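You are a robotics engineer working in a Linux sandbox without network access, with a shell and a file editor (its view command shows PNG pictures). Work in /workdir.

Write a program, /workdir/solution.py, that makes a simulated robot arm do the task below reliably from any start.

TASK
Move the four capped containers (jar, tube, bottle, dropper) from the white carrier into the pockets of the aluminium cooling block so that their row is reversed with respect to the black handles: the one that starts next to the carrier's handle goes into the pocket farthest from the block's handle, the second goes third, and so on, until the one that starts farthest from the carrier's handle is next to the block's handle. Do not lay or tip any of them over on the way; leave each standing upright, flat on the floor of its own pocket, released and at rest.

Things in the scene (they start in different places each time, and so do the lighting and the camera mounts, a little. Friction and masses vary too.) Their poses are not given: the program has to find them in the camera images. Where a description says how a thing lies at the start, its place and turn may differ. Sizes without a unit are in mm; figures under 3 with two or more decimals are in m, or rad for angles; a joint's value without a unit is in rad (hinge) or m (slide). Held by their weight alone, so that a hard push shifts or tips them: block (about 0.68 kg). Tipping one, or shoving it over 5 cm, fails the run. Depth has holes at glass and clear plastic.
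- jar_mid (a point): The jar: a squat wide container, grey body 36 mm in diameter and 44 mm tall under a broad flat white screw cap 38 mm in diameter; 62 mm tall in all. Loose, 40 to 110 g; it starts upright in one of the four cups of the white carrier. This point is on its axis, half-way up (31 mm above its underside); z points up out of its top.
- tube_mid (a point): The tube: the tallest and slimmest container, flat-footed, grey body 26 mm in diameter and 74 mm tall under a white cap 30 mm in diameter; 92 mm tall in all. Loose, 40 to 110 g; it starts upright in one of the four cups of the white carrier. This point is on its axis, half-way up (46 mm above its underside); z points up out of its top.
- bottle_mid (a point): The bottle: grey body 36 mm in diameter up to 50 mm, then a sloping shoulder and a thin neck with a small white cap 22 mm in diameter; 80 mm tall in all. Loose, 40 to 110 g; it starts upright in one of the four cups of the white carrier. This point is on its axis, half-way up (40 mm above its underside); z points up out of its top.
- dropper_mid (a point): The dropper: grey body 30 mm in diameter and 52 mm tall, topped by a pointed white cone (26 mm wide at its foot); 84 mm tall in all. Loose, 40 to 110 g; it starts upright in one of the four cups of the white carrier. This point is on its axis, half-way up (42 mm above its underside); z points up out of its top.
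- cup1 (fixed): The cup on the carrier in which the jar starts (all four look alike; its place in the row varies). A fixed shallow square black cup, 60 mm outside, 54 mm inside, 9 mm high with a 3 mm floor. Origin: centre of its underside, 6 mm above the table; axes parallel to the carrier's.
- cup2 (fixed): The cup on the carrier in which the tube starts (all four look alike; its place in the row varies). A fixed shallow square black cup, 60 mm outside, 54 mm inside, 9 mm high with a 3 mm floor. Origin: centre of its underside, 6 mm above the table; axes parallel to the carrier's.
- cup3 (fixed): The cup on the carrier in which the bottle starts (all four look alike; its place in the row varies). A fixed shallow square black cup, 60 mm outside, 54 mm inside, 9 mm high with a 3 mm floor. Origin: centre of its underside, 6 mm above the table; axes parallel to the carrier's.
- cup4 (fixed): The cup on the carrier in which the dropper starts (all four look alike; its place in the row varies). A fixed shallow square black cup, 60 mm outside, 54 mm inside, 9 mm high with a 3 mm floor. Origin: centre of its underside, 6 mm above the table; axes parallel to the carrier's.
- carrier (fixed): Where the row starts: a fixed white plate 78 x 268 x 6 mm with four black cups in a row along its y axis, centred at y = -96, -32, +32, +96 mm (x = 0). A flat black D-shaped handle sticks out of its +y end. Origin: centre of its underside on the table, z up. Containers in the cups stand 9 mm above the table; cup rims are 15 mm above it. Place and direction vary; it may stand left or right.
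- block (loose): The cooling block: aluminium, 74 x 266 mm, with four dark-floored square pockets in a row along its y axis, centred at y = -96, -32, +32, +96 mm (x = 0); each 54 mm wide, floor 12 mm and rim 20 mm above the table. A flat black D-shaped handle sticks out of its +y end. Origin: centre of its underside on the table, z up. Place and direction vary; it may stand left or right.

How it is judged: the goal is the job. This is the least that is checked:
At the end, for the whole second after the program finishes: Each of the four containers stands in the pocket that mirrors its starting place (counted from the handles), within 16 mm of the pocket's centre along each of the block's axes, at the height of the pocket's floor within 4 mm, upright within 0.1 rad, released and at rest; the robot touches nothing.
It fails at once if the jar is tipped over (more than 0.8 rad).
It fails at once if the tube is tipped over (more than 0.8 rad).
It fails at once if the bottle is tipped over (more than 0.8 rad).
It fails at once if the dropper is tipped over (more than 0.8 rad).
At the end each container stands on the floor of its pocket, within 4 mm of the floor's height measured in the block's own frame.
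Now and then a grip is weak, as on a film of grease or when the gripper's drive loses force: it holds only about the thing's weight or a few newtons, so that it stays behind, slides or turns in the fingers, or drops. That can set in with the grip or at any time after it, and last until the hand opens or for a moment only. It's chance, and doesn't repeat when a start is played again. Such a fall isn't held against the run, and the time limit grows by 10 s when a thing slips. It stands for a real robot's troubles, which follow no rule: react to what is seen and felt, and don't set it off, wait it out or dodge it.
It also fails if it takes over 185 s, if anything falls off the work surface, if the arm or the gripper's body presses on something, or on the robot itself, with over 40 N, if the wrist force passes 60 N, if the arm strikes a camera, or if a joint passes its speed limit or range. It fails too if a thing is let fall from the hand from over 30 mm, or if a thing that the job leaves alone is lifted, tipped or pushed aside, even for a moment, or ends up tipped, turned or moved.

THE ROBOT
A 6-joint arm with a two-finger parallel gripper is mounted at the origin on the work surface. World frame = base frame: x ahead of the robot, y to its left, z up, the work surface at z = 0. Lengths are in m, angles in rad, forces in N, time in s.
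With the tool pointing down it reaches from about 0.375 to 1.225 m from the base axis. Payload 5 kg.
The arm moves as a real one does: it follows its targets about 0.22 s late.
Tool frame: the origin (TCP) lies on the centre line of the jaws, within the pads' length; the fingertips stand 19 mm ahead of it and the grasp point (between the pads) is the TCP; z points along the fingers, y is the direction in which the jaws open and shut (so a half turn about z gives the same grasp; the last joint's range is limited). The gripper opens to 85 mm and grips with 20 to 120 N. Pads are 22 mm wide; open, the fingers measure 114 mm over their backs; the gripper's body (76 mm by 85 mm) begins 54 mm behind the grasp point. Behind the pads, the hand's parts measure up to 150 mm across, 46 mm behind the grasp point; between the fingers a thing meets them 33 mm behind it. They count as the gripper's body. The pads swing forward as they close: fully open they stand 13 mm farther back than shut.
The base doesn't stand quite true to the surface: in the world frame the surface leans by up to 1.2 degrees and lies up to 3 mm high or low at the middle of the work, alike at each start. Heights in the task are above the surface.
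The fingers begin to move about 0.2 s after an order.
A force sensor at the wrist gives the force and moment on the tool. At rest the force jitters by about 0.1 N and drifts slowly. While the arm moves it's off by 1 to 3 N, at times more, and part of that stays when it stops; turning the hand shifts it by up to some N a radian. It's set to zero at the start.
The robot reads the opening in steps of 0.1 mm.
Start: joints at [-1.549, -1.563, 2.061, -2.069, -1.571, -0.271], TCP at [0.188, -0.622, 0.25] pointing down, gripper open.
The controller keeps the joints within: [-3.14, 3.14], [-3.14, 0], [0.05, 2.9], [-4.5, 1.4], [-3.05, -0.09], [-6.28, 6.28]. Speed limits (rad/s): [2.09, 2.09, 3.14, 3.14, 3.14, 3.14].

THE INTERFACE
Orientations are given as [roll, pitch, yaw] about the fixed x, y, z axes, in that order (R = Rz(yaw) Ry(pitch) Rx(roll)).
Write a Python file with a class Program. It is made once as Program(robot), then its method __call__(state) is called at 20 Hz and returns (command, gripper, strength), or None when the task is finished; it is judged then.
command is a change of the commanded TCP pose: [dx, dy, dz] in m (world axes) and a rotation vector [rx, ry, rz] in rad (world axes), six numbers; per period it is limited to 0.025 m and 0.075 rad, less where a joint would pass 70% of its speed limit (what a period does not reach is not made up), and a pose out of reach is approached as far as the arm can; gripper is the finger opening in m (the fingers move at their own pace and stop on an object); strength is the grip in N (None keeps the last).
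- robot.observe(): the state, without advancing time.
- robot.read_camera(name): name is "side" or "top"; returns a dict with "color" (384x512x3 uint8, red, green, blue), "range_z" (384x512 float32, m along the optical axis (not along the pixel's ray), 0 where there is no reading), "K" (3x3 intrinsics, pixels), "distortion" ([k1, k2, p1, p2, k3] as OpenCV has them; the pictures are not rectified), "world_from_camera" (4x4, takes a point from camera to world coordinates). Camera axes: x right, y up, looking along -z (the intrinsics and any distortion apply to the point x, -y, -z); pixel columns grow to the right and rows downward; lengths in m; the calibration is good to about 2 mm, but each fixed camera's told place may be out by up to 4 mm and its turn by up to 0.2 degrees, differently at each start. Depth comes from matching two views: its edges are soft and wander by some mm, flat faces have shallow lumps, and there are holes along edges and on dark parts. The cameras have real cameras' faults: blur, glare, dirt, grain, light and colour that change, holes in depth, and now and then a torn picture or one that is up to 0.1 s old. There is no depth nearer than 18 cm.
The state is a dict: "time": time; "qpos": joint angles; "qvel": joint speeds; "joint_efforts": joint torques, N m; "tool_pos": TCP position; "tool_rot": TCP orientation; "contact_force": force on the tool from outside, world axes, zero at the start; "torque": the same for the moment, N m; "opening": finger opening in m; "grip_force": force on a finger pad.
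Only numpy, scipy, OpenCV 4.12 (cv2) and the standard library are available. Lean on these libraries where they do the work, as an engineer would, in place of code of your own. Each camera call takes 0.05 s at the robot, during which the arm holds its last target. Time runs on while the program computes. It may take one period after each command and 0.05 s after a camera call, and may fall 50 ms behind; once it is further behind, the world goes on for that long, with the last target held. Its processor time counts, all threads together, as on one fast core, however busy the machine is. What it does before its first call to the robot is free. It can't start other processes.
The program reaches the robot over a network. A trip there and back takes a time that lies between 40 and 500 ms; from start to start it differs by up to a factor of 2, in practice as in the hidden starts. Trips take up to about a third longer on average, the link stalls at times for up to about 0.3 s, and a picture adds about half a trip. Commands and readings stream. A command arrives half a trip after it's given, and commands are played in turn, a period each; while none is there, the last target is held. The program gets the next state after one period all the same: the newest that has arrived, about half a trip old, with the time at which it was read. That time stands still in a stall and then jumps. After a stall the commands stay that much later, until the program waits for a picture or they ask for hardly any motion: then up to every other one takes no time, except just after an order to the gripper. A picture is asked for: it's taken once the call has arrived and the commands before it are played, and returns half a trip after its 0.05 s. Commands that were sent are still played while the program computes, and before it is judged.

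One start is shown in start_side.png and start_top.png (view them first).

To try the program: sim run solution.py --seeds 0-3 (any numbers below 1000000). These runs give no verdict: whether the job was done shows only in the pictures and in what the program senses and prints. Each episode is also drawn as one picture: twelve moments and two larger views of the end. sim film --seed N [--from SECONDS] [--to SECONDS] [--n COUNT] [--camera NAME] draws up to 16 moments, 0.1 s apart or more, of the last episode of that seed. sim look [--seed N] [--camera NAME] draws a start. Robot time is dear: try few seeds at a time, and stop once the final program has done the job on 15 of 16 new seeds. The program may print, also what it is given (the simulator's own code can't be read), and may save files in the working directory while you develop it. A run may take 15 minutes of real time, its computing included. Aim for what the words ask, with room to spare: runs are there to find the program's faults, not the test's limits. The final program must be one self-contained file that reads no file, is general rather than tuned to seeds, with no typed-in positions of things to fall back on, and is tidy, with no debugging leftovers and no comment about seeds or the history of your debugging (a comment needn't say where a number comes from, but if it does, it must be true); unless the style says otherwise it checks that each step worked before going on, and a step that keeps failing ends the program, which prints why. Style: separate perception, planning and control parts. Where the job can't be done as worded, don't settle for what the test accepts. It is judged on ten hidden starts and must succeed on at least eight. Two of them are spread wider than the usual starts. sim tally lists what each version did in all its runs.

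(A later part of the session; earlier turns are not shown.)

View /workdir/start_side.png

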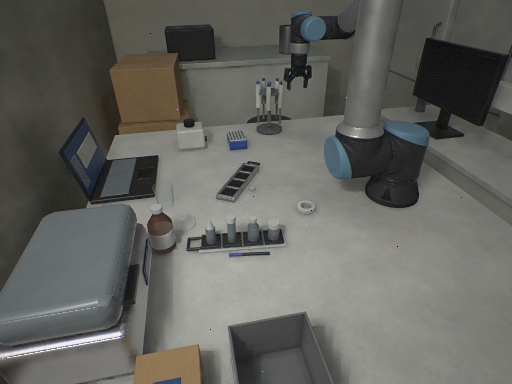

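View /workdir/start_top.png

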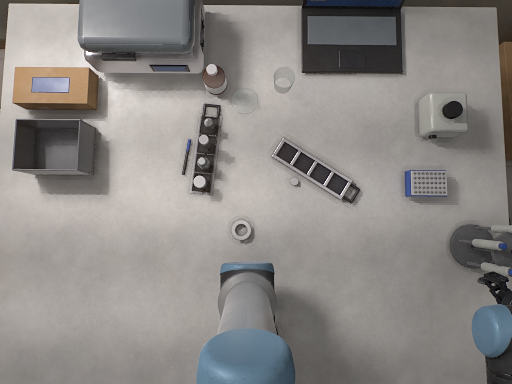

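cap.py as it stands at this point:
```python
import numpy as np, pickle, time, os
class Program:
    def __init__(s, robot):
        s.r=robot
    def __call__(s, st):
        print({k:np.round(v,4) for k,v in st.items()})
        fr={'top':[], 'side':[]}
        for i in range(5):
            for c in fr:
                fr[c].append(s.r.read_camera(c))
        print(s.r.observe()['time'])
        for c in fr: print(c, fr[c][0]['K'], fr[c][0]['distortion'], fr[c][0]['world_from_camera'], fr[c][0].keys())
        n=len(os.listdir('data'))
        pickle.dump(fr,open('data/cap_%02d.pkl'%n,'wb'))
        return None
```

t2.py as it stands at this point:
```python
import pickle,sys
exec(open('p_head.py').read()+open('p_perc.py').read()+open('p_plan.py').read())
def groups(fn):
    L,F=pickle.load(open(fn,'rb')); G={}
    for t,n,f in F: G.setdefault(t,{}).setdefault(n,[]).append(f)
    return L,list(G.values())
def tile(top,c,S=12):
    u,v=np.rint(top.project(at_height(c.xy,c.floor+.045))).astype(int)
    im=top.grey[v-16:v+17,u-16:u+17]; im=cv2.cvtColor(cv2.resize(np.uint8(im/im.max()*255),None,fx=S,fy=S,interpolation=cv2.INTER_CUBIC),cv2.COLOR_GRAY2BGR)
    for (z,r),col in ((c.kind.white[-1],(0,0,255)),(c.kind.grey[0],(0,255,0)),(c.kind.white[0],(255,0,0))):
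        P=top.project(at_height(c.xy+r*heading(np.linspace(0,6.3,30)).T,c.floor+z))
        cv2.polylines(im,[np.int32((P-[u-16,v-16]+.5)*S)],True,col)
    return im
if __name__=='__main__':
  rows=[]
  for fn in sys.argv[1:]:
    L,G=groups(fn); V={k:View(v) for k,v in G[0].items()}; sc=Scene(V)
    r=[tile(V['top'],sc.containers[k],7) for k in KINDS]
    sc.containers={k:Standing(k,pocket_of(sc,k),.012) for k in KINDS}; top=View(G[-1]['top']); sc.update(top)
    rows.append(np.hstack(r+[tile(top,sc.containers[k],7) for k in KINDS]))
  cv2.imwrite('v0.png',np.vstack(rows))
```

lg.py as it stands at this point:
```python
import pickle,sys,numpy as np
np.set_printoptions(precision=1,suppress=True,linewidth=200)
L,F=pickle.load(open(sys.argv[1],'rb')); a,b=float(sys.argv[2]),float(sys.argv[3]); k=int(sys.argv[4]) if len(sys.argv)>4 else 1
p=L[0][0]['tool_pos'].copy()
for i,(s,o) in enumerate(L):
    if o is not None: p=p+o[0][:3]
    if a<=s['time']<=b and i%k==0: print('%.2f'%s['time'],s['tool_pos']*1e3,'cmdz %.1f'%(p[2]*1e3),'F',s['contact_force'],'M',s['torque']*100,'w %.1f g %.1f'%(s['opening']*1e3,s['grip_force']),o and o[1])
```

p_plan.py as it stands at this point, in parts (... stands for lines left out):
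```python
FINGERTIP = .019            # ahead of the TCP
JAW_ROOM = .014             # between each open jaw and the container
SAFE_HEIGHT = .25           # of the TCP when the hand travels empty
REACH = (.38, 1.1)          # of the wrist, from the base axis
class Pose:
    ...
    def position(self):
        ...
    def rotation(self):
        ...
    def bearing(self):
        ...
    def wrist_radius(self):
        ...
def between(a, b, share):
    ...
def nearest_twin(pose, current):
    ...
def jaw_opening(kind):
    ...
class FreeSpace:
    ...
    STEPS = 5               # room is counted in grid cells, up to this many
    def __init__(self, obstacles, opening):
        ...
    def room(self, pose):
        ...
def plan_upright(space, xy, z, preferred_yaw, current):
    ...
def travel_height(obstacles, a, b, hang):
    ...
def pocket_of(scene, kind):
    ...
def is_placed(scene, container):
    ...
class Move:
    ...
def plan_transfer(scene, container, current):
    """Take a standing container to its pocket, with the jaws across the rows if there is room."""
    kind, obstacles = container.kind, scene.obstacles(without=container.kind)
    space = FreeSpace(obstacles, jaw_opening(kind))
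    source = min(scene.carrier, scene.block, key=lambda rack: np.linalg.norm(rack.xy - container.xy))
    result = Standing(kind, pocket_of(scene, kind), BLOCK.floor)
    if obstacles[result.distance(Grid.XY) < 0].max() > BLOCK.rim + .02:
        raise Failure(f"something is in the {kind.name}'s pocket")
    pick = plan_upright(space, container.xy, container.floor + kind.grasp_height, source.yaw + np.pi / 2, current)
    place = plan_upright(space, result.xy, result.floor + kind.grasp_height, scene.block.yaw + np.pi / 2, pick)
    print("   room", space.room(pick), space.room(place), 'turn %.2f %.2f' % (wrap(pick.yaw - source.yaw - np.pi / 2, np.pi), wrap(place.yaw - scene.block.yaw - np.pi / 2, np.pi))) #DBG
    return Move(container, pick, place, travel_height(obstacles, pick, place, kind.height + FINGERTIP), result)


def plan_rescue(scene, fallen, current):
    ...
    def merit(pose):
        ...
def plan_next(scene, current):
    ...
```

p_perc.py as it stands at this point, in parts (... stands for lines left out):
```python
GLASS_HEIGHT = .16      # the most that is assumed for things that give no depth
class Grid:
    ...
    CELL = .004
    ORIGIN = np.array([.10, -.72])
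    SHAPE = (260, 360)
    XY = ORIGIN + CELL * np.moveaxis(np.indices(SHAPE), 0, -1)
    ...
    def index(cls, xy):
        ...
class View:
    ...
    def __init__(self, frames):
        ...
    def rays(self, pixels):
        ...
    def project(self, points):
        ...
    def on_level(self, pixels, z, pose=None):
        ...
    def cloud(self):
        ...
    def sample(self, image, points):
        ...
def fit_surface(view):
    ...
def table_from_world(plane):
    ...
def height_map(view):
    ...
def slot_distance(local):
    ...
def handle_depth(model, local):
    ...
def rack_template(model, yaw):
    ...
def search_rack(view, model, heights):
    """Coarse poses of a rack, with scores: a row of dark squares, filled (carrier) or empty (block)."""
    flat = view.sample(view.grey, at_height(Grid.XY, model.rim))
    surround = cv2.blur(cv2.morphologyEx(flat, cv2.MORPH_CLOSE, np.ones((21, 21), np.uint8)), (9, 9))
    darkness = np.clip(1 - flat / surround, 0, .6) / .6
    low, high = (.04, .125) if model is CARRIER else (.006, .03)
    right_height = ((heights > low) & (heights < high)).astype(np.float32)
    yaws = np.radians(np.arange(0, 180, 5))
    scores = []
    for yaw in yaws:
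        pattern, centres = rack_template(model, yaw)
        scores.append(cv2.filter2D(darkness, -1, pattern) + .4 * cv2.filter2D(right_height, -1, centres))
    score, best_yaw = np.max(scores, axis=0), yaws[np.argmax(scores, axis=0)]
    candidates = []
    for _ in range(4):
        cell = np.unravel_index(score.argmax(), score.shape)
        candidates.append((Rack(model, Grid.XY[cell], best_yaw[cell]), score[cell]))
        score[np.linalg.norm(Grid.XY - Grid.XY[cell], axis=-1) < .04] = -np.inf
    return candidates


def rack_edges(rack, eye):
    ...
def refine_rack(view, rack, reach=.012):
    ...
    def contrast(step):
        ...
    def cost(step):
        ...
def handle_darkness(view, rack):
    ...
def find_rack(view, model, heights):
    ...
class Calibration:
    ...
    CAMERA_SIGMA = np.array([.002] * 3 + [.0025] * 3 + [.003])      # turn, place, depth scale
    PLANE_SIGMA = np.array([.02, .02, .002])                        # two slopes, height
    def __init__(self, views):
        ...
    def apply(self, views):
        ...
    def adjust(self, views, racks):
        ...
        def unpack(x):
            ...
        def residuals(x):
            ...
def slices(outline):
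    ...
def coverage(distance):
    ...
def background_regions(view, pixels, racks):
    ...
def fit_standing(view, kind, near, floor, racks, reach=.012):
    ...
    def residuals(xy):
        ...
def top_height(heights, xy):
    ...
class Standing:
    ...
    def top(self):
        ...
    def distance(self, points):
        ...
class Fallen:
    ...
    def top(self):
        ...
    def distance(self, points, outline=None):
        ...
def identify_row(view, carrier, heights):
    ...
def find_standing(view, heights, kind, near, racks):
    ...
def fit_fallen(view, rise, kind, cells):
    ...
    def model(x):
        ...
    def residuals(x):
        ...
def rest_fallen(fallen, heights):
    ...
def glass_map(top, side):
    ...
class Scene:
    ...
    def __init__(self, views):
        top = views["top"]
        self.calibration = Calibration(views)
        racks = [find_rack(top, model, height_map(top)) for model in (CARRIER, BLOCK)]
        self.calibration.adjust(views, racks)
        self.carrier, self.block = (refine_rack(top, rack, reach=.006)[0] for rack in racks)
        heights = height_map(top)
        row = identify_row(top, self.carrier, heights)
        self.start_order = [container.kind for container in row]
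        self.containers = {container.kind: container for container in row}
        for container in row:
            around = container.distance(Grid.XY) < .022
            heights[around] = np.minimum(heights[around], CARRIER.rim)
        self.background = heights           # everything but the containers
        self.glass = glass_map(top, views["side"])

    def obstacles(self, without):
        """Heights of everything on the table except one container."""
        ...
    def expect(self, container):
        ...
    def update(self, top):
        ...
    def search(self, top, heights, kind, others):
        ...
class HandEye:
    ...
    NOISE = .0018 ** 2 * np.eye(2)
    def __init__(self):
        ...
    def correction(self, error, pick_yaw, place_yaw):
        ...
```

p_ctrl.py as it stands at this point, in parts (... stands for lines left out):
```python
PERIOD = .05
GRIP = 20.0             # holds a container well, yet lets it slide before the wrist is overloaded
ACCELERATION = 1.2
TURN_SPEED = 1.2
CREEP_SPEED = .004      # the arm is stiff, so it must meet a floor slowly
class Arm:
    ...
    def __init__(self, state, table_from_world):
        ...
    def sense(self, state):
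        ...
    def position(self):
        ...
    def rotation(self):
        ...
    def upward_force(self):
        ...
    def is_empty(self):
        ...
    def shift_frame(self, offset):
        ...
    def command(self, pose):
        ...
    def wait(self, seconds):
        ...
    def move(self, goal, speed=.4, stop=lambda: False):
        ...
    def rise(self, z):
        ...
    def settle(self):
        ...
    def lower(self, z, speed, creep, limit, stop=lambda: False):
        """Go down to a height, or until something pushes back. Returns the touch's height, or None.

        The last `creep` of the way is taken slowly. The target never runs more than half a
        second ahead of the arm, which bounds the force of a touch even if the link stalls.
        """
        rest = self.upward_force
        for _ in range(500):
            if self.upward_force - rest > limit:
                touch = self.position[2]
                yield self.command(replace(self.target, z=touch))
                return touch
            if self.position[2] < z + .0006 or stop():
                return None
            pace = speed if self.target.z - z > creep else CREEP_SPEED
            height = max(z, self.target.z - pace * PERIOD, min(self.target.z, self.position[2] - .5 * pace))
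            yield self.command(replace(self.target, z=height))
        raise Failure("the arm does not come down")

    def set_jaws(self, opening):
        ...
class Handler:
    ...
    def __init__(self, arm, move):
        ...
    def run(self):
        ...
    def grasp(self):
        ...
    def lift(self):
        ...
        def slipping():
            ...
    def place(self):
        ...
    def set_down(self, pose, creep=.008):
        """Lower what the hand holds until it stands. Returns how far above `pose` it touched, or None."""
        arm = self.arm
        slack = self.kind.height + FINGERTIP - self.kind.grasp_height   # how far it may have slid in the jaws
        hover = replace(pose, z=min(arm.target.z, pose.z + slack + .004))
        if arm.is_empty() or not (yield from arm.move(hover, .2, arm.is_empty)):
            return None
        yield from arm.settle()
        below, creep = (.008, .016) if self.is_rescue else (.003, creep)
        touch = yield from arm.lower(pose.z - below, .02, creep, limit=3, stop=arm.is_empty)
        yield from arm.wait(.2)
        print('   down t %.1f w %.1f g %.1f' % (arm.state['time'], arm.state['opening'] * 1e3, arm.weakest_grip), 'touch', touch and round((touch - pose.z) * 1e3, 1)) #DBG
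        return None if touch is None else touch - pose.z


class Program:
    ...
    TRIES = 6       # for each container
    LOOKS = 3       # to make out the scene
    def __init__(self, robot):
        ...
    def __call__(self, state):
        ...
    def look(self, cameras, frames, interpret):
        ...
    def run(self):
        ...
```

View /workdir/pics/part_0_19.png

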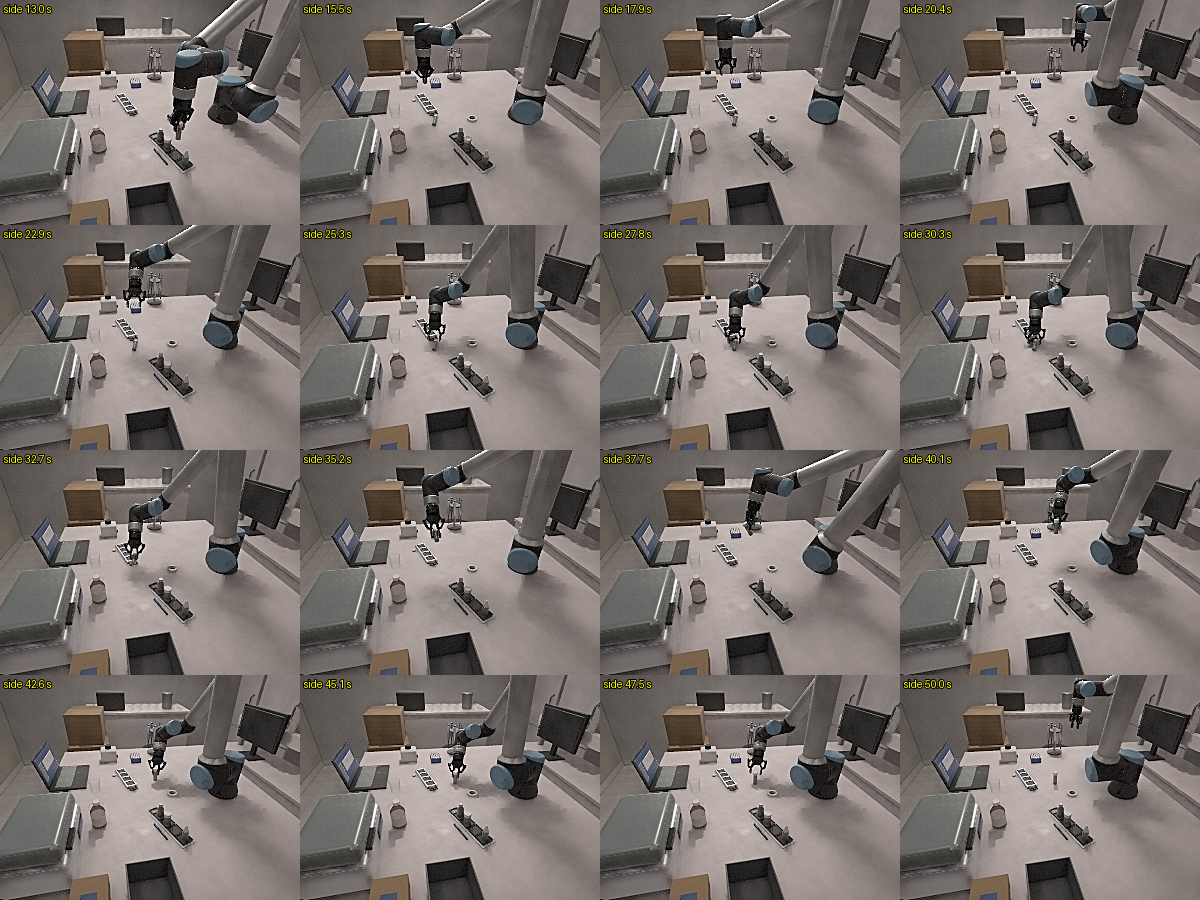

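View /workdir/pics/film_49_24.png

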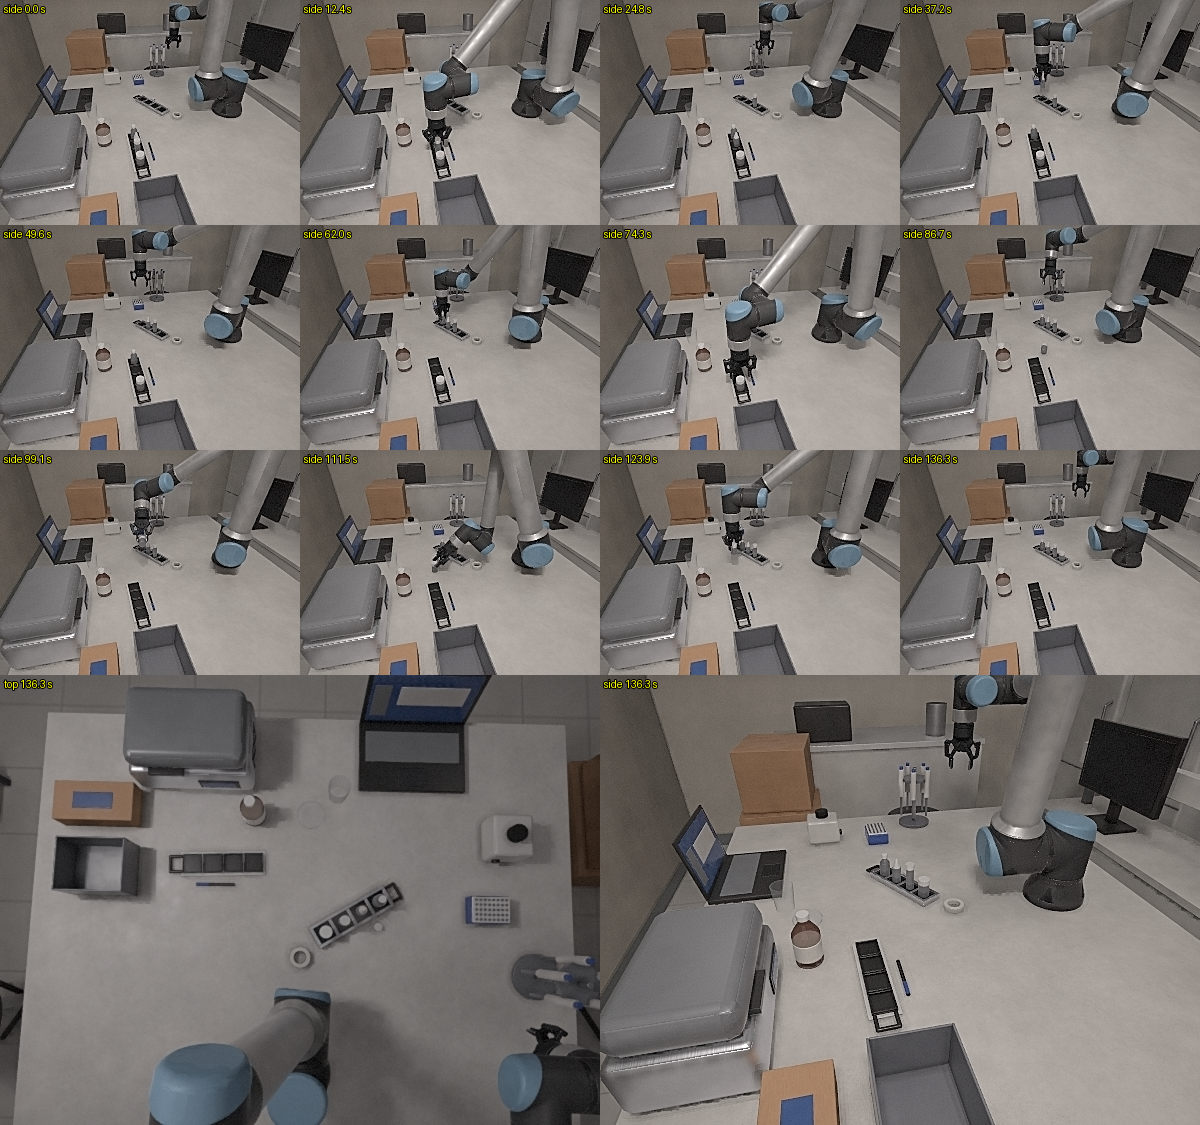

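```bash
cd /workdir; python3 - <<'E'
s=open('p_plan.py').read()
s=s.replace('''    if obstacles[result.distance(Grid.XY) < 0].max() > BLOCK.rim + .02:
        raise Failure(f"something is in the {kind.name}'s pocket")
''','''    for other in scene.containers.values():
        if other is not container and other.distance(result.xy) < kind.radius:
            raise Failure(f"the {other.kind.name} is in the {kind.name}'s pocket")
''')
open('p_plan.py','w').write(s)
s=open('p_perc.py').read()
s=s.replace('''        self.glass = glass_map(top, views["side"])
''','''        self.glass = glass_map(top, views["side"])
        for rack in racks:                  # their dark parts can leave holes in depth too
            self.glass[np.all(abs(rack.to_local(Grid.XY)) < rack.model.half_size, axis=-1)] = 0
''')
open('p_perc.py','w').write(s)
s=open('p_ctrl.py').read()
s=s.replace('''                touch = self.position[2]
                yield self.command(replace(self.target, z=touch))
                return touch
''','''                touch, pushes = self.position[2], []
                for _ in range(6):
                    yield self.command(replace(self.target, z=touch))
                    pushes.append(self.upward_force - rest)
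                if np.mean(pushes) > limit / 2:     # and not just a blip of the sensor
                    return touch
                print("   BLIP", pushes) #DBG
''')
s=s.replace("        yield from arm.wait(.2)\n","")
open('p_ctrl.py','w').write(s)
E
cat > p_rim.py <<'E'

_pt = plan_transfer
def plan_transfer(scene, c, cur):
    m = _pt(scene, c, cur)
    if c.kind.name == 'bottle':
        m = replace(m, place=replace(m.place, xy=m.place.xy + rot2(m.place.yaw) @ [0, .012]))
    return m
KINDS = (KINDS[2], KINDS[0], KINDS[1], KINDS[3])
_pn = plan_next
def plan_next(scene, cur):
    return None if is_placed(scene, scene.containers[KINDS[0]]) else _pn(scene, cur)
E
cat p_head.py p_perc.py p_plan.py p_ctrl.py p_rim.py p_log.py > exp.py; sim run exp.py --seeds 13
rm data/*; sed -i '/print/d' cap.py; sim run cap.py --seeds 100-129 | grep -c "ran ("
cat > t7.py <<'E'
from t2 import *
import glob
ims=[]
for fn in sorted(glob.glob('data/cap*')):
    V={k:View(v) for k,v in pickle.load(open(fn,'rb')).items()}
    try: sc=Scene(V)
    except Failure as e: print(fn,e); continue
    top=V['top']; H=height_map(top)
    im=cv2.cvtColor(cv2.resize(np.uint8(np.clip(top.grey/np.median(top.grey)*150,0,255)),None,fx=2,fy=2),cv2.COLOR_GRAY2BGR)
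    px=lambda xy,z: tuple(np.int32(top.project(at_height(xy,z))*2+.5).tolist())
    for r in (sc.carrier,sc.block): cv2.circle(im,px(r.to_table([0,.15]),.01),4,(0,0,255),-1)
    for k,c in sc.containers.items():
        cv2.putText(im,k.name[0],px(c.xy,.09),0,.6,(255,0,0),2); cv2.putText(im,k.name[0],px(pocket_of(sc,k),.02),0,.6,(0,255,0),2)
    ims.append(cv2.resize(im[120:520,220:820],None,fx=.66,fy=.66,interpolation=cv2.INTER_AREA))
    offs=[abs(sc.carrier.to_local(sc.containers[k].xy)-[0,y]).max() for k,y in zip(sc.start_order,SLOT_Y)]
    rooms=[plan_transfer(sc,c,Pose(np.array([.16,-.53]),.3,-1.28)) for c in sc.containers.values()]
    print(fn,'maxoff %.1f'%(max(offs)*1e3),'dh',[round((top_height(H,c.xy)-.009-k.seen_height)*1e3) for k in KINDS for c in [sc.containers[k]]],'seen %.2f %.2f'%tuple(refine_rack(top,r,.003)[1] for r in (sc.carrier,sc.block)),'side %.2f %.2f'%tuple(refine_rack(V['side'],r,.003)[1] for r in (sc.carrier,sc.block)),'hd %.2f %.2f'%tuple(handle_darkness(top,r) for r in (sc.carrier,sc.block)), 'rmin %.3f'%min(np.linalg.norm(p.xy) for m in rooms for p in (m.pick,m.place)))
while len(ims)%5: ims.append(ims[0]*0)
cv2.imwrite('v0.png',np.vstack([np.hstack(ims[i:i+5]) for i in range(0,len(ims),5)]))
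E
python3 t7.py | grep -v "room 1.0 1.0 turn -\?0.00 -\?0.00"
```

View /workdir/v0.png

```text
seed 13: ran (35.8 s, 1.48 s of it while the program computed)
  peaks (forces smoothed over 0.04 s; joint_speed as a share of its limit): {'wrist_N': 25.83, 'joint_speed': 0.55}
  printed:
       room 1.0 1.0 turn 0.00 0.00
    bottle t 4.2
       grasp t 11.6 w 34.9 None
       down t 19.1 w 34.9 g 19.8 touch 7.8
       down t 21.3 w 34.9 g 19.8 touch 7.7
       down t 23.6 w 34.9 g 19.8 touch 7.6
       down t 25.7 w 34.9 g 19.8 touch 7.9
       down t 29.8 w 34.9 g 19.8 touch 0.4
       err [-6.8  2.1]
    All four containers are seen standing in their pockets.
    log logs/0.40016.pkl
seed 13 drawn, picture: /workdir/pics/film_50_13.png
1 run
30
data/cap_00.pkl maxoff 3.5 dh [-1, -1, 1, -2] seen 0.95 1.00 side 0.81 1.00 hd 0.55 0.61 rmin 0.508
data/cap_01.pkl maxoff 5.2 dh [4, 1, 4, 1] seen 0.91 1.00 side 0.86 0.99 hd 0.52 0.51 rmin 0.455
data/cap_02.pkl maxoff 2.8 dh [2, -4, -4, 1] seen 0.86 1.00 side 0.87 1.00 hd 0.59 0.58 rmin 0.579
data/cap_03.pkl maxoff 4.6 dh [-1, -2, 3, 1] seen 1.00 1.00 side 0.73 1.00 hd 0.62 0.58 rmin 0.502
data/cap_04.pkl maxoff 3.1 dh [2, -2, -2, 1] seen 0.98 1.00 side 0.72 1.00 hd 0.57 0.48 rmin 0.448
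data/cap_05.pkl maxoff 2.7 dh [-1, 4, 0, -2] seen 1.00 1.00 side 0.86 0.95 hd 0.66 0.51 rmin 0.450
data/cap_06.pkl maxoff 3.6 dh [1, -1, 1, 1] seen 0.93 1.00 side 0.83 1.00 hd 0.59 0.63 rmin 0.546
data/cap_07.pkl maxoff 4.5 dh [-5, 1, 0, -1] seen 0.88 1.00 side 0.75 1.00 hd 0.63 0.61 rmin 0.453
data/cap_08.pkl maxoff 4.4 dh [0, 2, 2, 0] seen 0.85 1.00 side 0.83 1.00 hd 0.51 0.55 rmin 0.473
data/cap_09.pkl maxoff 5.2 dh [4, -1, 0, 0] seen 1.00 1.00 side 0.89 1.00 hd 0.62 0.58 rmin 0.480
data/cap_10.pkl maxoff 4.7 dh [1, 1, 1, -1] seen 1.00 1.00 side 0.84 1.00 hd 0.59 0.43 rmin 0.522
data/cap_11.pkl maxoff 3.7 dh [1, 4, 3, 2] seen 0.95 1.00 side 0.78 1.00 hd 0.57 0.60 rmin 0.471
data/cap_12.pkl maxoff 4.3 dh [0, 2, 0, 1] seen 1.00 1.00 side 0.69 1.00 hd 0.60 0.49 rmin 0.461
data/cap_13.pkl maxoff 3.5 dh [2, -2, 0, -1] seen 0.95 1.00 side 0.88 1.00 hd 0.61 0.58 rmin 0.467
data/cap_14.pkl maxoff 7.3 dh [0, 0, -2, 1] seen 0.92 1.00 side 0.83 0.97 hd 0.61 0.62 rmin 0.509
data/cap_15.pkl maxoff 5.0 dh [2, 5, -1, -1] seen 0.96 1.00 side 0.93 0.99 hd 0.56 0.43 rmin 0.440
data/cap_16.pkl maxoff 4.4 dh [1, 0, 4, 2] seen 1.00 1.00 side 0.87 1.00 hd 0.32 0.45 rmin 0.452
data/cap_17.pkl maxoff 4.8 dh [2, 1, 2, -1] seen 0.97 1.00 side 0.85 1.00 hd 0.65 0.65 rmin 0.438
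data/cap_18.pkl maxoff 2.5 dh [0, 3, 4, 0] seen 0.91 1.00 side 0.86 1.00 hd 0.54 0.54 rmin 0.454
data/cap_19.pkl maxoff 3.9 dh [3, -1, 1, -2] seen 0.97 1.00 side 0.84 1.00 hd 0.59 0.55 rmin 0.449
data/cap_20.pkl maxoff 5.0 dh [0, 1, -2, -1] seen 0.95 1.00 side 0.81 1.00 hd 0.31 0.60 rmin 0.414
data/cap_21.pkl maxoff 4.2 dh [4, -3, 1, -1] seen 0.95 1.00 side 0.82 1.00 hd 0.60 0.62 rmin 0.389
data/cap_22.pkl maxoff 3.0 dh [-2, -1, 2, -2] seen 0.95 1.00 side 0.78 1.00 hd 0.59 0.32 rmin 0.512
data/cap_23.pkl maxoff 3.0 dh [1, -2, -3, 1] seen 0.83 1.00 side 0.79 0.87 hd 0.59 0.27 rmin 0.530
data/cap_24.pkl maxoff 5.1 dh [1, 0, -5, -2] seen 0.81 1.00 side 0.88 1.00 hd 0.56 0.56 rmin 0.540
data/cap_25.pkl maxoff 3.4 dh [0, 2, -3, 2] seen 1.00 1.00 side 0.85 1.00 hd 0.62 0.58 rmin 0.459
data/cap_26.pkl maxoff 4.2 dh [1, 5, 2, 3] seen 0.97 1.00 side 0.75 1.00 hd 0.56 0.56 rmin 0.403
data/cap_27.pkl maxoff 2.8 dh [0, 0, -1, -1] seen 0.89 1.00 side 0.78 1.00 hd 0.49 0.42 rmin 0.357
data/cap_28.pkl maxoff 6.2 dh [5, 0, -2, 2] seen 1.00 1.00 side 0.81 0.97 hd 0.59 0.60 rmin 0.433
data/cap_29.pkl maxoff 4.6 dh [-2, 2, 1, -2] seen 0.96 1.00 side 0.81 0.99 hd 0.57 0.59 rmin 0.473
```

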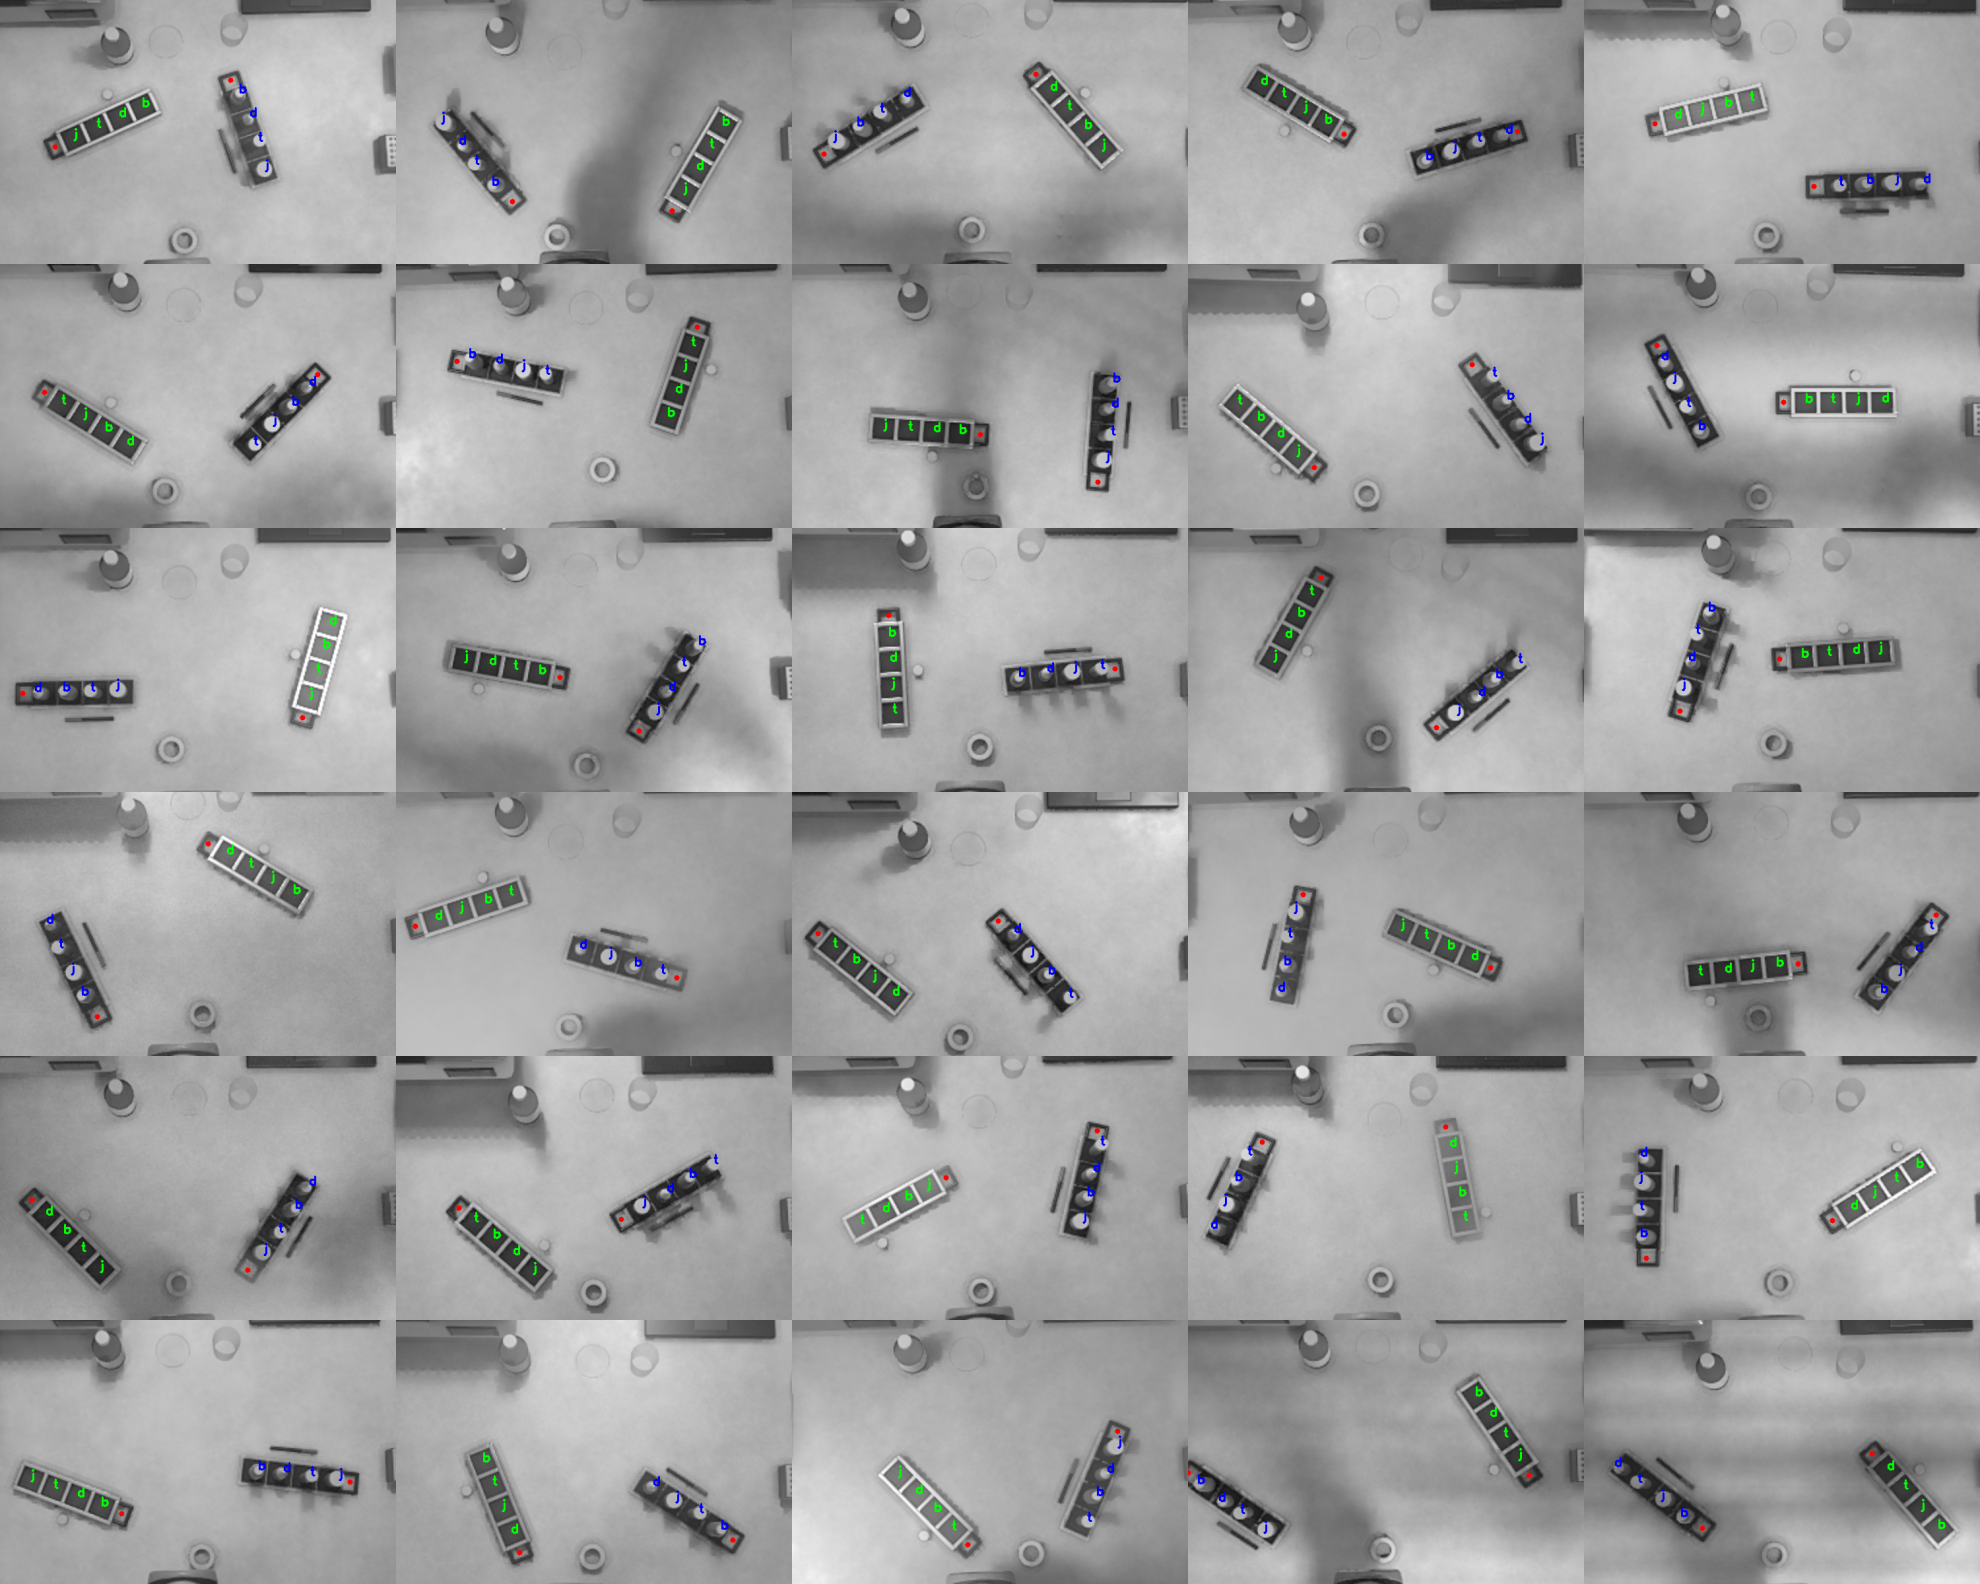

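```bash
cd /workdir; cat p_head.py p_perc.py p_plan.py p_ctrl.py p_log.py > dev.py; sim run dev.py --seeds 127; cat > t8.py <<'E'
from t2 import *
import glob
for fn in sorted(glob.glob('data/cap*')):
    V={k:View(v) for k,v in pickle.load(open(fn,'rb')).items()}; Calibration(V); top=V['top']; H=height_map(top); o=[]
    for m in (CARRIER,BLOCK):
        f=[]
        for rack,score in search_rack(top,m,H):
            r,seen=refine_rack(top,max([rack,rack.moved(np.array([0,0,np.pi]))],key=lambda e:handle_darkness(top,e)),.009); f.append((3*score+seen,score,seen,r.xy))
        b=max(f,key=lambda x:x[0]); o.append(' '.join('%.2f/%.2f@%3.0f'%(x[1],x[2],np.linalg.norm(x[3]-b[3])*1e3) for x in f)+' margin %.2f'%(b[0]-max(x[0] for x in f if np.linalg.norm(x[3]-b[3])>.005)))
    print(fn[-6:-4],' | '.join(o))
E
python3 t8.py
```

```text
seed 127: ran (93.2 s, 1.77 s of it while the program computed)
  peaks (forces smoothed over 0.04 s; joint_speed as a share of its limit): {'wrist_N': 22.25, 'joint_speed': 0.52}
  printed:
       room 1.0 1.0 turn 0.00 0.00
    tube t 4.4
       grasp t 9.7 w 28.3 None
       down t 20.3 w 28.2 g 19.6 touch None
       err [3.8 4.7]
       room 1.0 1.0 turn 0.00 0.00
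    dropper t 25.4
       grasp t 32.2 w 27.9 None
       down t 42.4 w 27.9 g 20.8 touch -0.2
       err [4.7 4.7]
       room 1.0 1.0 turn 0.00 0.00
    bottle t 47.1
       grasp t 53.1 w 34.8 None
       down t 64.0 w 34.8 g 20.1 touch -0.1
       err [-0.5  0.1]
       room 1.0 1.0 turn 0.00 0.00
    jar t 69.5
       grasp t 75.9 w 36.4 None
       down t 86.1 w 36.4 g 19.7 touch -0.2
       err [-0.7  0. ]
    All four containers are seen standing in their pockets.
    log logs/0.38718.pkl
seed 127 drawn, picture: /workdir/pics/film_81_127.png
1 run
00 0.76/0.95@  0 0.63/0.75@ 64 0.63/0.22@562 0.59/0.39@876 margin 0.57 | 1.05/1.00@  0 0.93/0.91@ 64 0.78/0.81@ 64 0.67/0.66@128 margin 0.44
01 0.81/0.91@  0 0.70/0.85@ 44 0.63/0.29@544 0.61/0.21@997 margin 0.38 | 1.06/1.00@  0 0.92/0.91@ 64 0.84/0.83@ 64 0.66/0.66@128 margin 0.52
02 0.79/0.86@  0 0.63/0.91@ 44 0.62/0.26@491 0.61/0.51@ 61 margin 0.46 | 1.06/1.00@  0 0.93/0.90@ 64 0.80/0.81@ 64 0.74/0.55@468 margin 0.50
03 0.87/1.00@  0 0.71/0.78@ 62 0.67/0.18@1001 0.65/0.62@ 68 margin 0.70 | 0.96/1.00@  0 0.89/0.91@ 64 0.74/0.75@ 64 0.67/0.31@520 margin 0.31
04 0.80/0.98@  0 0.70/0.93@ 44 0.61/0.19@547 0.58/0.63@ 59 margin 0.37 | 0.88/1.00@  0 0.83/0.90@ 64 0.68/0.81@ 64 0.64/0.38@737 margin 0.25
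05 0.79/1.00@  0 0.71/0.26@978 0.68/0.78@ 59 0.63/0.24@519 margin 0.54 | 1.02/1.00@  0 0.90/0.91@ 64 0.77/0.81@ 64 0.74/0.31@861 margin 0.44
06 0.83/0.93@  0 0.71/0.25@895 0.69/0.76@ 58 0.68/0.58@ 66 margin 0.58 | 1.05/1.00@  0 0.96/0.90@ 64 0.81/0.81@ 64 0.72/0.67@409 margin 0.34
07 0.91/0.88@  0 0.76/0.91@ 43 0.71/0.63@ 50 0.61/0.19@1103 margin 0.42 | 0.97/1.00@  0 0.85/0.91@ 64 0.80/0.56@453 0.77/0.52@464 margin 0.44
08 0.88/0.86@  0 0.72/0.91@ 44 0.69/0.64@ 44 0.68/0.39@683 margin 0.43 | 1.05/1.00@  0 0.95/0.92@ 64 0.82/0.57@612 0.80/0.79@ 64 margin 0.36
09 0.90/1.00@  0 0.72/0.77@ 63 0.71/0.77@ 42 0.68/0.19@593 margin 0.77 | 1.10/1.00@  0 0.98/0.91@ 64 0.85/0.76@ 64 0.71/0.66@128 margin 0.43
10 0.86/1.00@  0 0.72/0.93@ 42 0.68/0.63@ 66 0.62/0.24@957 margin 0.49 | 0.92/1.00@  0 0.83/0.88@ 64 0.72/0.75@644 0.72/0.81@ 64 margin 0.41
11 0.76/0.95@  0 0.71/0.38@663 0.69/0.27@1018 0.68/0.38@673 margin 0.72 | 1.03/1.00@  0 0.91/0.90@ 64 0.81/0.31@778 0.80/0.25@745 margin 0.46
12 0.78/1.00@  0 0.64/0.78@ 61 0.59/0.62@ 67 0.58/0.16@557 margin 0.66 | 1.03/1.00@  0 0.91/0.90@ 64 0.80/0.83@ 64 0.68/0.65@388 margin 0.46
13 0.86/0.95@  0 0.74/0.87@ 44 0.65/0.26@999 0.61/0.75@ 47 margin 0.44 | 1.05/1.00@  0 0.95/0.91@ 64 0.83/0.35@688 0.81/0.31@749 margin 0.39
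14 0.76/0.92@  0 0.71/0.22@910 0.67/0.24@857 0.64/0.37@599 margin 0.86 | 0.98/1.00@  0 0.87/0.88@ 64 0.74/0.83@ 64 0.69/0.36@344 margin 0.43
15 0.87/0.96@  0 0.75/0.95@ 43 0.65/0.19@562 0.64/0.67@ 46 margin 0.39 | 0.99/1.00@  0 0.93/0.88@ 64 0.76/0.82@ 64 0.69/0.64@511 margin 0.32
16 0.88/1.00@  0 0.68/0.60@ 75 0.67/0.98@ 45 0.62/0.13@694 margin 0.65 | 1.00/1.00@  0 0.83/0.90@ 64 0.76/0.81@ 64 0.72/0.56@357 margin 0.60
17 0.83/0.97@  0 0.71/0.38@689 0.71/0.46@844 0.71/0.53@871 margin 0.79 | 1.04/1.00@  0 0.87/0.89@ 64 0.80/0.81@ 64 0.68/0.31@723 margin 0.62
18 0.79/0.91@  0 0.69/0.19@572 0.63/0.15@971 0.62/0.52@ 65 margin 0.89 | 0.97/1.00@  0 0.87/0.91@ 64 0.75/0.39@348 0.74/0.45@375 margin 0.39
19 0.84/0.96@  0 0.64/0.59@ 68 0.64/0.91@ 43 0.63/0.26@1053 margin 0.65 | 1.06/1.00@  0 0.92/0.90@ 64 0.80/0.75@ 64 0.72/0.65@384 margin 0.53
20 0.76/0.95@  0 0.64/0.28@547 0.64/0.16@486 0.59/0.91@ 42 margin 0.55 | 1.05/1.00@  0 0.95/0.91@ 64 0.81/0.81@ 64 0.77/0.31@942 margin 0.39
21 0.79/0.95@  0 0.70/0.87@ 44 0.59/0.65@ 66 0.58/0.17@485 margin 0.34 | 1.02/1.00@  0 0.93/0.89@ 64 0.81/0.83@ 64 0.68/0.31@856 margin 0.35
22 0.84/0.95@  0 0.73/0.38@1156 0.69/0.89@ 44 0.64/0.20@476 margin 0.51 | 0.93/1.00@  0 0.83/0.87@ 64 0.72/0.81@ 64 0.70/0.40@512 margin 0.44
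23 0.76/0.83@  0 0.65/0.29@453 0.64/0.38@712 0.62/0.87@ 45 margin 0.39 | 0.77/0.53@562 0.76/1.00@  0 0.74/0.31@553 0.73/0.42@528 margin 0.45
24 0.82/0.81@  0 0.68/0.58@ 59 0.63/0.26@465 0.63/0.25@1049 margin 0.65 | 1.06/1.00@  0 0.94/0.92@ 64 0.80/0.81@ 64 0.74/0.62@589 margin 0.42
25 0.77/1.00@  0 0.69/0.19@1034 0.62/0.18@494 0.62/0.16@467 margin 1.04 | 1.00/1.00@  0 0.86/0.91@ 64 0.76/0.75@ 64 0.67/0.26@541 margin 0.51
26 0.75/0.97@  0 0.68/0.26@1026 0.63/0.17@533 0.61/0.77@ 55 margin 0.62 | 0.92/1.00@  0 0.83/0.92@ 64 0.71/0.75@ 64 0.69/0.26@463 margin 0.36
27 0.86/0.89@  0 0.69/0.78@ 52 0.65/0.19@532 0.63/0.51@ 59 margin 0.62 | 0.93/1.00@  0 0.84/0.89@ 64 0.76/0.49@410 0.70/0.81@ 64 margin 0.39
28 0.85/1.00@  0 0.71/0.81@ 64 0.64/0.61@ 68 0.62/0.39@497 margin 0.62 | 1.10/1.00@  0 1.02/0.91@ 64 0.83/0.81@ 64 0.74/0.66@128 margin 0.35
29 0.78/0.96@  0 0.66/0.89@ 46 0.59/0.64@ 65 0.58/0.15@1051 margin 0.43 | 1.05/1.00@  0 0.94/0.92@ 64 0.79/0.80@ 64 0.72/0.31@640 margin 0.42
```

```bash
cd /workdir; python3 lg.py logs/0.38718.pkl 18 21.2 2; python3 - <<'E'
s=open('p_perc.py').read()
s=s.replace("    darkness = np.clip(1 - flat / surround, 0, .6) / .6\n","    darkness = np.tanh(np.maximum(1 - flat / surround, 0) / .35)     # saturates, as glare can pale a rack\n")
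s=s.replace('''    low, high = (.04, .125) if model is CARRIER else (.006, .03)
    right_height = ((heights > low) & (heights < high)).astype(np.float32)
''','''    low, high = (.04, .125) if model is CARRIER else (.006, .03)
    right_height = (heights > low) - 2.0 * (heights > high)
''').replace("    for _ in range(4):\n        cell","    for _ in range(6):\n        cell")
open('p_perc.py','w').write(s)
E
python3 t8.py | awk '{print $1,$2,$3,$4,$5,"...",$0}' | sed -E 's/\.\.\. .* (margin [0-9.]+) \| ([^ ]+ +[0-9]*) ([^ ]+ *[0-9]*).*(margin.*)/\1 | \2 \3 \4/'
```

```text
18.08 [485.2 214.4  93.2] cmdz 91.2 F [-0.5 -3.5 -0.4] M [0.7 0.6 3.5] w 28.3 g 19.9 0
18.18 [485.2 214.4  92.1] cmdz 90.8 F [-0.4 -3.1 -0.6] M [-2.4 -0.   3.7] w 28.3 g 19.9 0
18.28 [485.2 214.4  91.6] cmdz 90.4 F [-0.8 -3.  -0.9] M [-1.7  0.2  3.9] w 28.3 g 19.9 0
18.38 [485.2 214.4  91.3] cmdz 90.0 F [-0.8 -2.9 -0.6] M [-1.2  1.7  4.6] w 28.3 g 19.9 0
18.48 [485.2 214.4  91. ] cmdz 89.6 F [-0.8 -3.1 -0.4] M [-0.8  1.6  3.8] w 28.3 g 19.9 0
18.58 [485.3 214.4  90.7] cmdz 89.2 F [-0.6 -2.9 -0.5] M [-1.3  0.   5.1] w 28.3 g 19.9 0
18.68 [485.3 214.4  90.3] cmdz 88.8 F [-1.1 -3.1 -0.5] M [-1.1  1.2  4.5] w 28.3 g 19.9 0
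18.78 [485.3 214.4  89.9] cmdz 88.4 F [-1.1 -3.  -1.1] M [-0.9 -0.4  4.4] w 28.3 g 19.9 0
18.88 [485.2 214.4  89.5] cmdz 88.0 F [-0.8 -2.9 -0.4] M [-2.   1.3  5. ] w 28.3 g 19.9 0
18.98 [485.2 214.4  89.1] cmdz 87.6 F [-0.4 -3.  -0.5] M [ 0.2 -0.4  3.6] w 28.3 g 19.9 0
19.08 [485.2 214.4  88.7] cmdz 87.2 F [-0.8 -3.4 -0.8] M [ 0.6 -0.4  2.6] w 28.3 g 19.9 0
19.18 [485.3 214.5  88.3] cmdz 86.8 F [-1.1 -2.8 -0.4] M [-1.5  1.8  4.3] w 28.3 g 19.9 0
19.28 [485.2 214.5  87.9] cmdz 86.4 F [-0.4 -3.  -1. ] M [-0.1 -0.3  3.4] w 28.3 g 19.9 0
19.38 [485.2 214.5  87.5] cmdz 86.0 F [-0.8 -3.1 -0.4] M [0.1 0.  4.6] w 28.3 g 19.9 0
19.48 [485.2 214.5  87.1] cmdz 85.6 F [-0.6 -2.9 -0.8] M [-1.2  1.4  4.1] w 28.3 g 19.9 0
19.58 [485.3 214.5  86.7] cmdz 85.2 F [-0.7 -3.  -0.7] M [-0.7 -0.6  4.5] w 28.3 g 19.9 0
19.68 [485.3 214.5  86.3] cmdz 84.8 F [-0.9 -3.  -0.7] M [-0.5 -0.5  3.4] w 28.3 g 19.9 0
19.78 [485.3 214.5  86. ] cmdz 84.4 F [-1.  -2.7  2. ] M [13.4  8.5  3.3] w 28.3 g 19.9 0
19.88 [485.4 214.5  85.6] cmdz 84.0 F [-1.  -2.2  1.8] M [12.5  9.4  5.8] w 28.3 g 19.6 0
19.98 [485.4 214.5  85.2] cmdz 83.6 F [-1.1 -2.4  2.1] M [14.2  7.7  5.9] w 28.3 g 19.6 0
20.08 [485.4 214.6  84.8] cmdz 83.3 F [-0.9 -2.7  1.9] M [13.9  7.6  4.3] w 28.3 g 19.6 0
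20.18 [485.4 214.6  84.4] cmdz 83.3 F [-1.2 -2.5  1.8] M [11.8  6.8  5.6] w 28.2 g 19.6 0
20.28 [485.4 214.6  84. ] cmdz 83.3 F [-0.8 -2.7  2. ] M [13.   5.2  5. ] w 28.2 g 19.6 0
20.38 [485.4 214.6  83.7] cmdz 83.3 F [-0.7 -2.8  1.7] M [13.3  5.3  4.9] w 28.2 g 19.6 0.057999999999999996
20.48 [485.4 214.6  83.5] cmdz 83.3 F [-1.2 -2.9  2. ] M [12.3  5.6  5.1] w 28.2 g 19.6 0.057999999999999996
20.58 [485.4 214.6  83.5] cmdz 83.3 F [-0.7 -2.7  1.8] M [11.   5.3  4. ] w 28.2 g 19.6 0.057999999999999996
20.68 [485.4 214.6  83.4] cmdz 83.3 F [-0.6 -3.3  0.1] M [-0.9  2.   4.8] w 30.6 g 0.0 0.057999999999999996
20.78 [485.3 214.6  83.4] cmdz 83.3 F [-0.7 -3.3  0.1] M [-0.9  0.2  4.4] w 45.1 g 0.0 0.057999999999999996
20.88 [485.3 214.5  83.3] cmdz 83.3 F [-0.8 -3.3 -0. ] M [-0.6  0.7  4.5] w 57.7 g 0.0 0.057999999999999996
20.98 [485.3 214.5  83.4] cmdz 83.3 F [-0.8 -3.1  0.1] M [-0.5  1.7  2.9] w 58.0 g 0.0 0.057999999999999996
21.08 [485.3 214.5  83.4] cmdz 84.8 F [-0.7 -3.1  0.1] M [-0.9  0.2  5.1] w 58.0 g 0.0 0.057999999999999996
21.18 [485.3 214.5  83.3] cmdz 96.3 F [-0.8 -3.3 -0.1] M [-1.6  0.5  5.6] w 58.0 g 0.0 0.057999999999999996
00 0.68/0.26@909 0.66/0.95@ 0 0.65/0.39@876 margin 0.57 | 0.91/1.00@  0 0.83/0.91@ 64 margin 0.33
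01 0.73/0.29@544 0.67/0.91@ 0 0.65/0.26@503 margin 0.24 | 0.93/1.00@  0 0.82/0.91@ 64 margin 0.42
02 0.72/0.26@491 0.67/0.86@ 0 0.63/0.28@452 margin 0.36 | 0.92/1.00@  0 0.82/0.90@ 64 margin 0.39
03 0.78/0.18@1001 0.74/1.00@ 0 0.64/0.36@953 margin 0.71 | 0.82/1.00@  0 0.78/0.91@ 64 margin 0.21
04 0.69/0.98@ 0 0.65/0.26@1020 0.64/0.93@ margin 0.21 | 0.90/1.00@  0 0.85/0.90@ 64 margin 0.25
05 0.81/0.26@978 0.69/0.28@935 0.68/1.00@ 0 margin 0.35 | 0.83/1.00@  0 0.77/0.91@ 64 margin 0.27
06 0.74/0.29@545 0.73/0.93@ 0 0.69/0.17@836 margin 0.44 | 0.89/1.00@  0 0.86/0.90@ 64 margin 0.18
07 0.80/0.88@ 0 0.71/0.19@1103 0.68/0.91@ margin 0.36 | 0.82/1.00@  0 0.75/0.91@ 64 margin 0.31
08 0.76/0.86@ 0 0.74/0.19@1056 0.67/0.39@683 margin 0.73 | 0.91/1.00@  0 0.85/0.92@ 64 margin 0.24
09 0.79/0.19@593 0.77/1.00@ 0 0.69/0.28@547 margin 0.64 | 0.97/1.00@  0 0.90/0.91@ 64 margin 0.30
10 0.72/1.00@ 0 0.66/0.26@531 0.63/0.93@ margin 0.35 | 0.90/1.00@  0 0.82/0.88@ 64 margin 0.36
11 0.81/0.27@1018 0.71/0.22@953 0.69/0.38@663 0.68/0.38@679 margin 0.16 | 0.87/1.00@  0 0.84/0.25@750 0 margin 0.29
12 0.68/0.26@942 0.65/1.00@ 0 0.59/0.29@891 margin 0.66 | 0.87/1.00@  0 0.80/0.90@ 64 margin 0.34
13 0.76/0.26@999 0.73/0.95@ 0 0.66/0.26@949 margin 0.34 | 0.89/1.00@  0 0.84/0.31@749 0 margin 0.27
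14 0.71/0.41@606 0.67/0.22@910 0.66/0.92@ 0 margin 0.35 | 0.82/1.00@  0 0.75/0.88@ 64 margin 0.32
15 0.74/0.19@562 0.73/0.96@ 0 0.63/0.95@ margin 0.30 | 0.87/1.00@  0 0.84/0.88@ 64 margin 0.22
16 0.77/1.00@ 0 0.64/0.26@862 0.61/0.98@ margin 0.52 | 0.93/1.00@  0 0.80/0.90@ 64 margin 0.51
17 0.69/0.38@689 0.68/0.97@ 0 0.68/0.45@697 margin 0.53 | 0.89/1.00@  0 0.77/0.89@ 64 margin 0.47
18 0.79/0.19@572 0.68/0.91@ 0 0.63/0.26@552 margin 0.38 | 0.85/1.00@  0 0.78/0.91@ 64 margin 0.30
19 0.74/0.26@1053 0.71/0.96@ 0 0.64/0.27@1003 margin 0.52 | 0.90/1.00@  0 0.80/0.90@ 64 margin 0.40
20 0.67/0.19@1022 0.65/0.95@ 0 0.62/0.27@974 margin 0.69 | 0.88/1.00@  0 0.82/0.91@ 64 margin 0.25
21 0.69/0.95@ 0 0.65/0.19@993 0.62/0.87@ margin 0.29 | 0.88/1.00@  0 0.83/0.89@ 64 margin 0.25
22 0.70/0.95@ 0 0.63/0.20@476 0.61/0.24@1020 margin 0.85 | 0.90/1.00@  0 0.80/0.87@ 64 margin 0.44
23 0.76/0.29@453 0.65/0.33@411 0.63/0.83@ 0 margin 0.16 | 0.82/1.00@  0 0.75/0.83@ 64 margin 0.40
24 0.74/0.26@465 0.68/0.81@ 0 0.65/0.28@430 margin 0.38 | 0.94/1.00@  0 0.85/0.92@ 64 margin 0.32
25 0.81/0.19@1034 0.66/1.00@ 0 0.64/0.19@986 margin 0.37 | 0.87/1.00@  0 0.77/0.91@ 64 margin 0.39
26 0.78/0.26@1026 0.65/0.35@973 0.63/0.97@ 0 margin 0.25 | 0.80/1.00@  0 0.75/0.92@ 64 margin 0.23
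27 0.71/0.89@ 0 0.69/0.26@1038 0.66/0.19@532 margin 0.50 | 0.92/1.00@  0 0.84/0.89@ 64 margin 0.34
28 0.72/1.00@ 0 0.67/0.39@497 0.67/0.39@466 margin 0.52 | 0.96/1.00@  0 0.90/0.91@ 64 margin 0.25
29 0.64/0.96@ 0 0.64/0.26@517 0.61/0.03@483 margin 0.34 | 0.90/1.00@  0 0.81/0.92@ 64 margin 0.35
```

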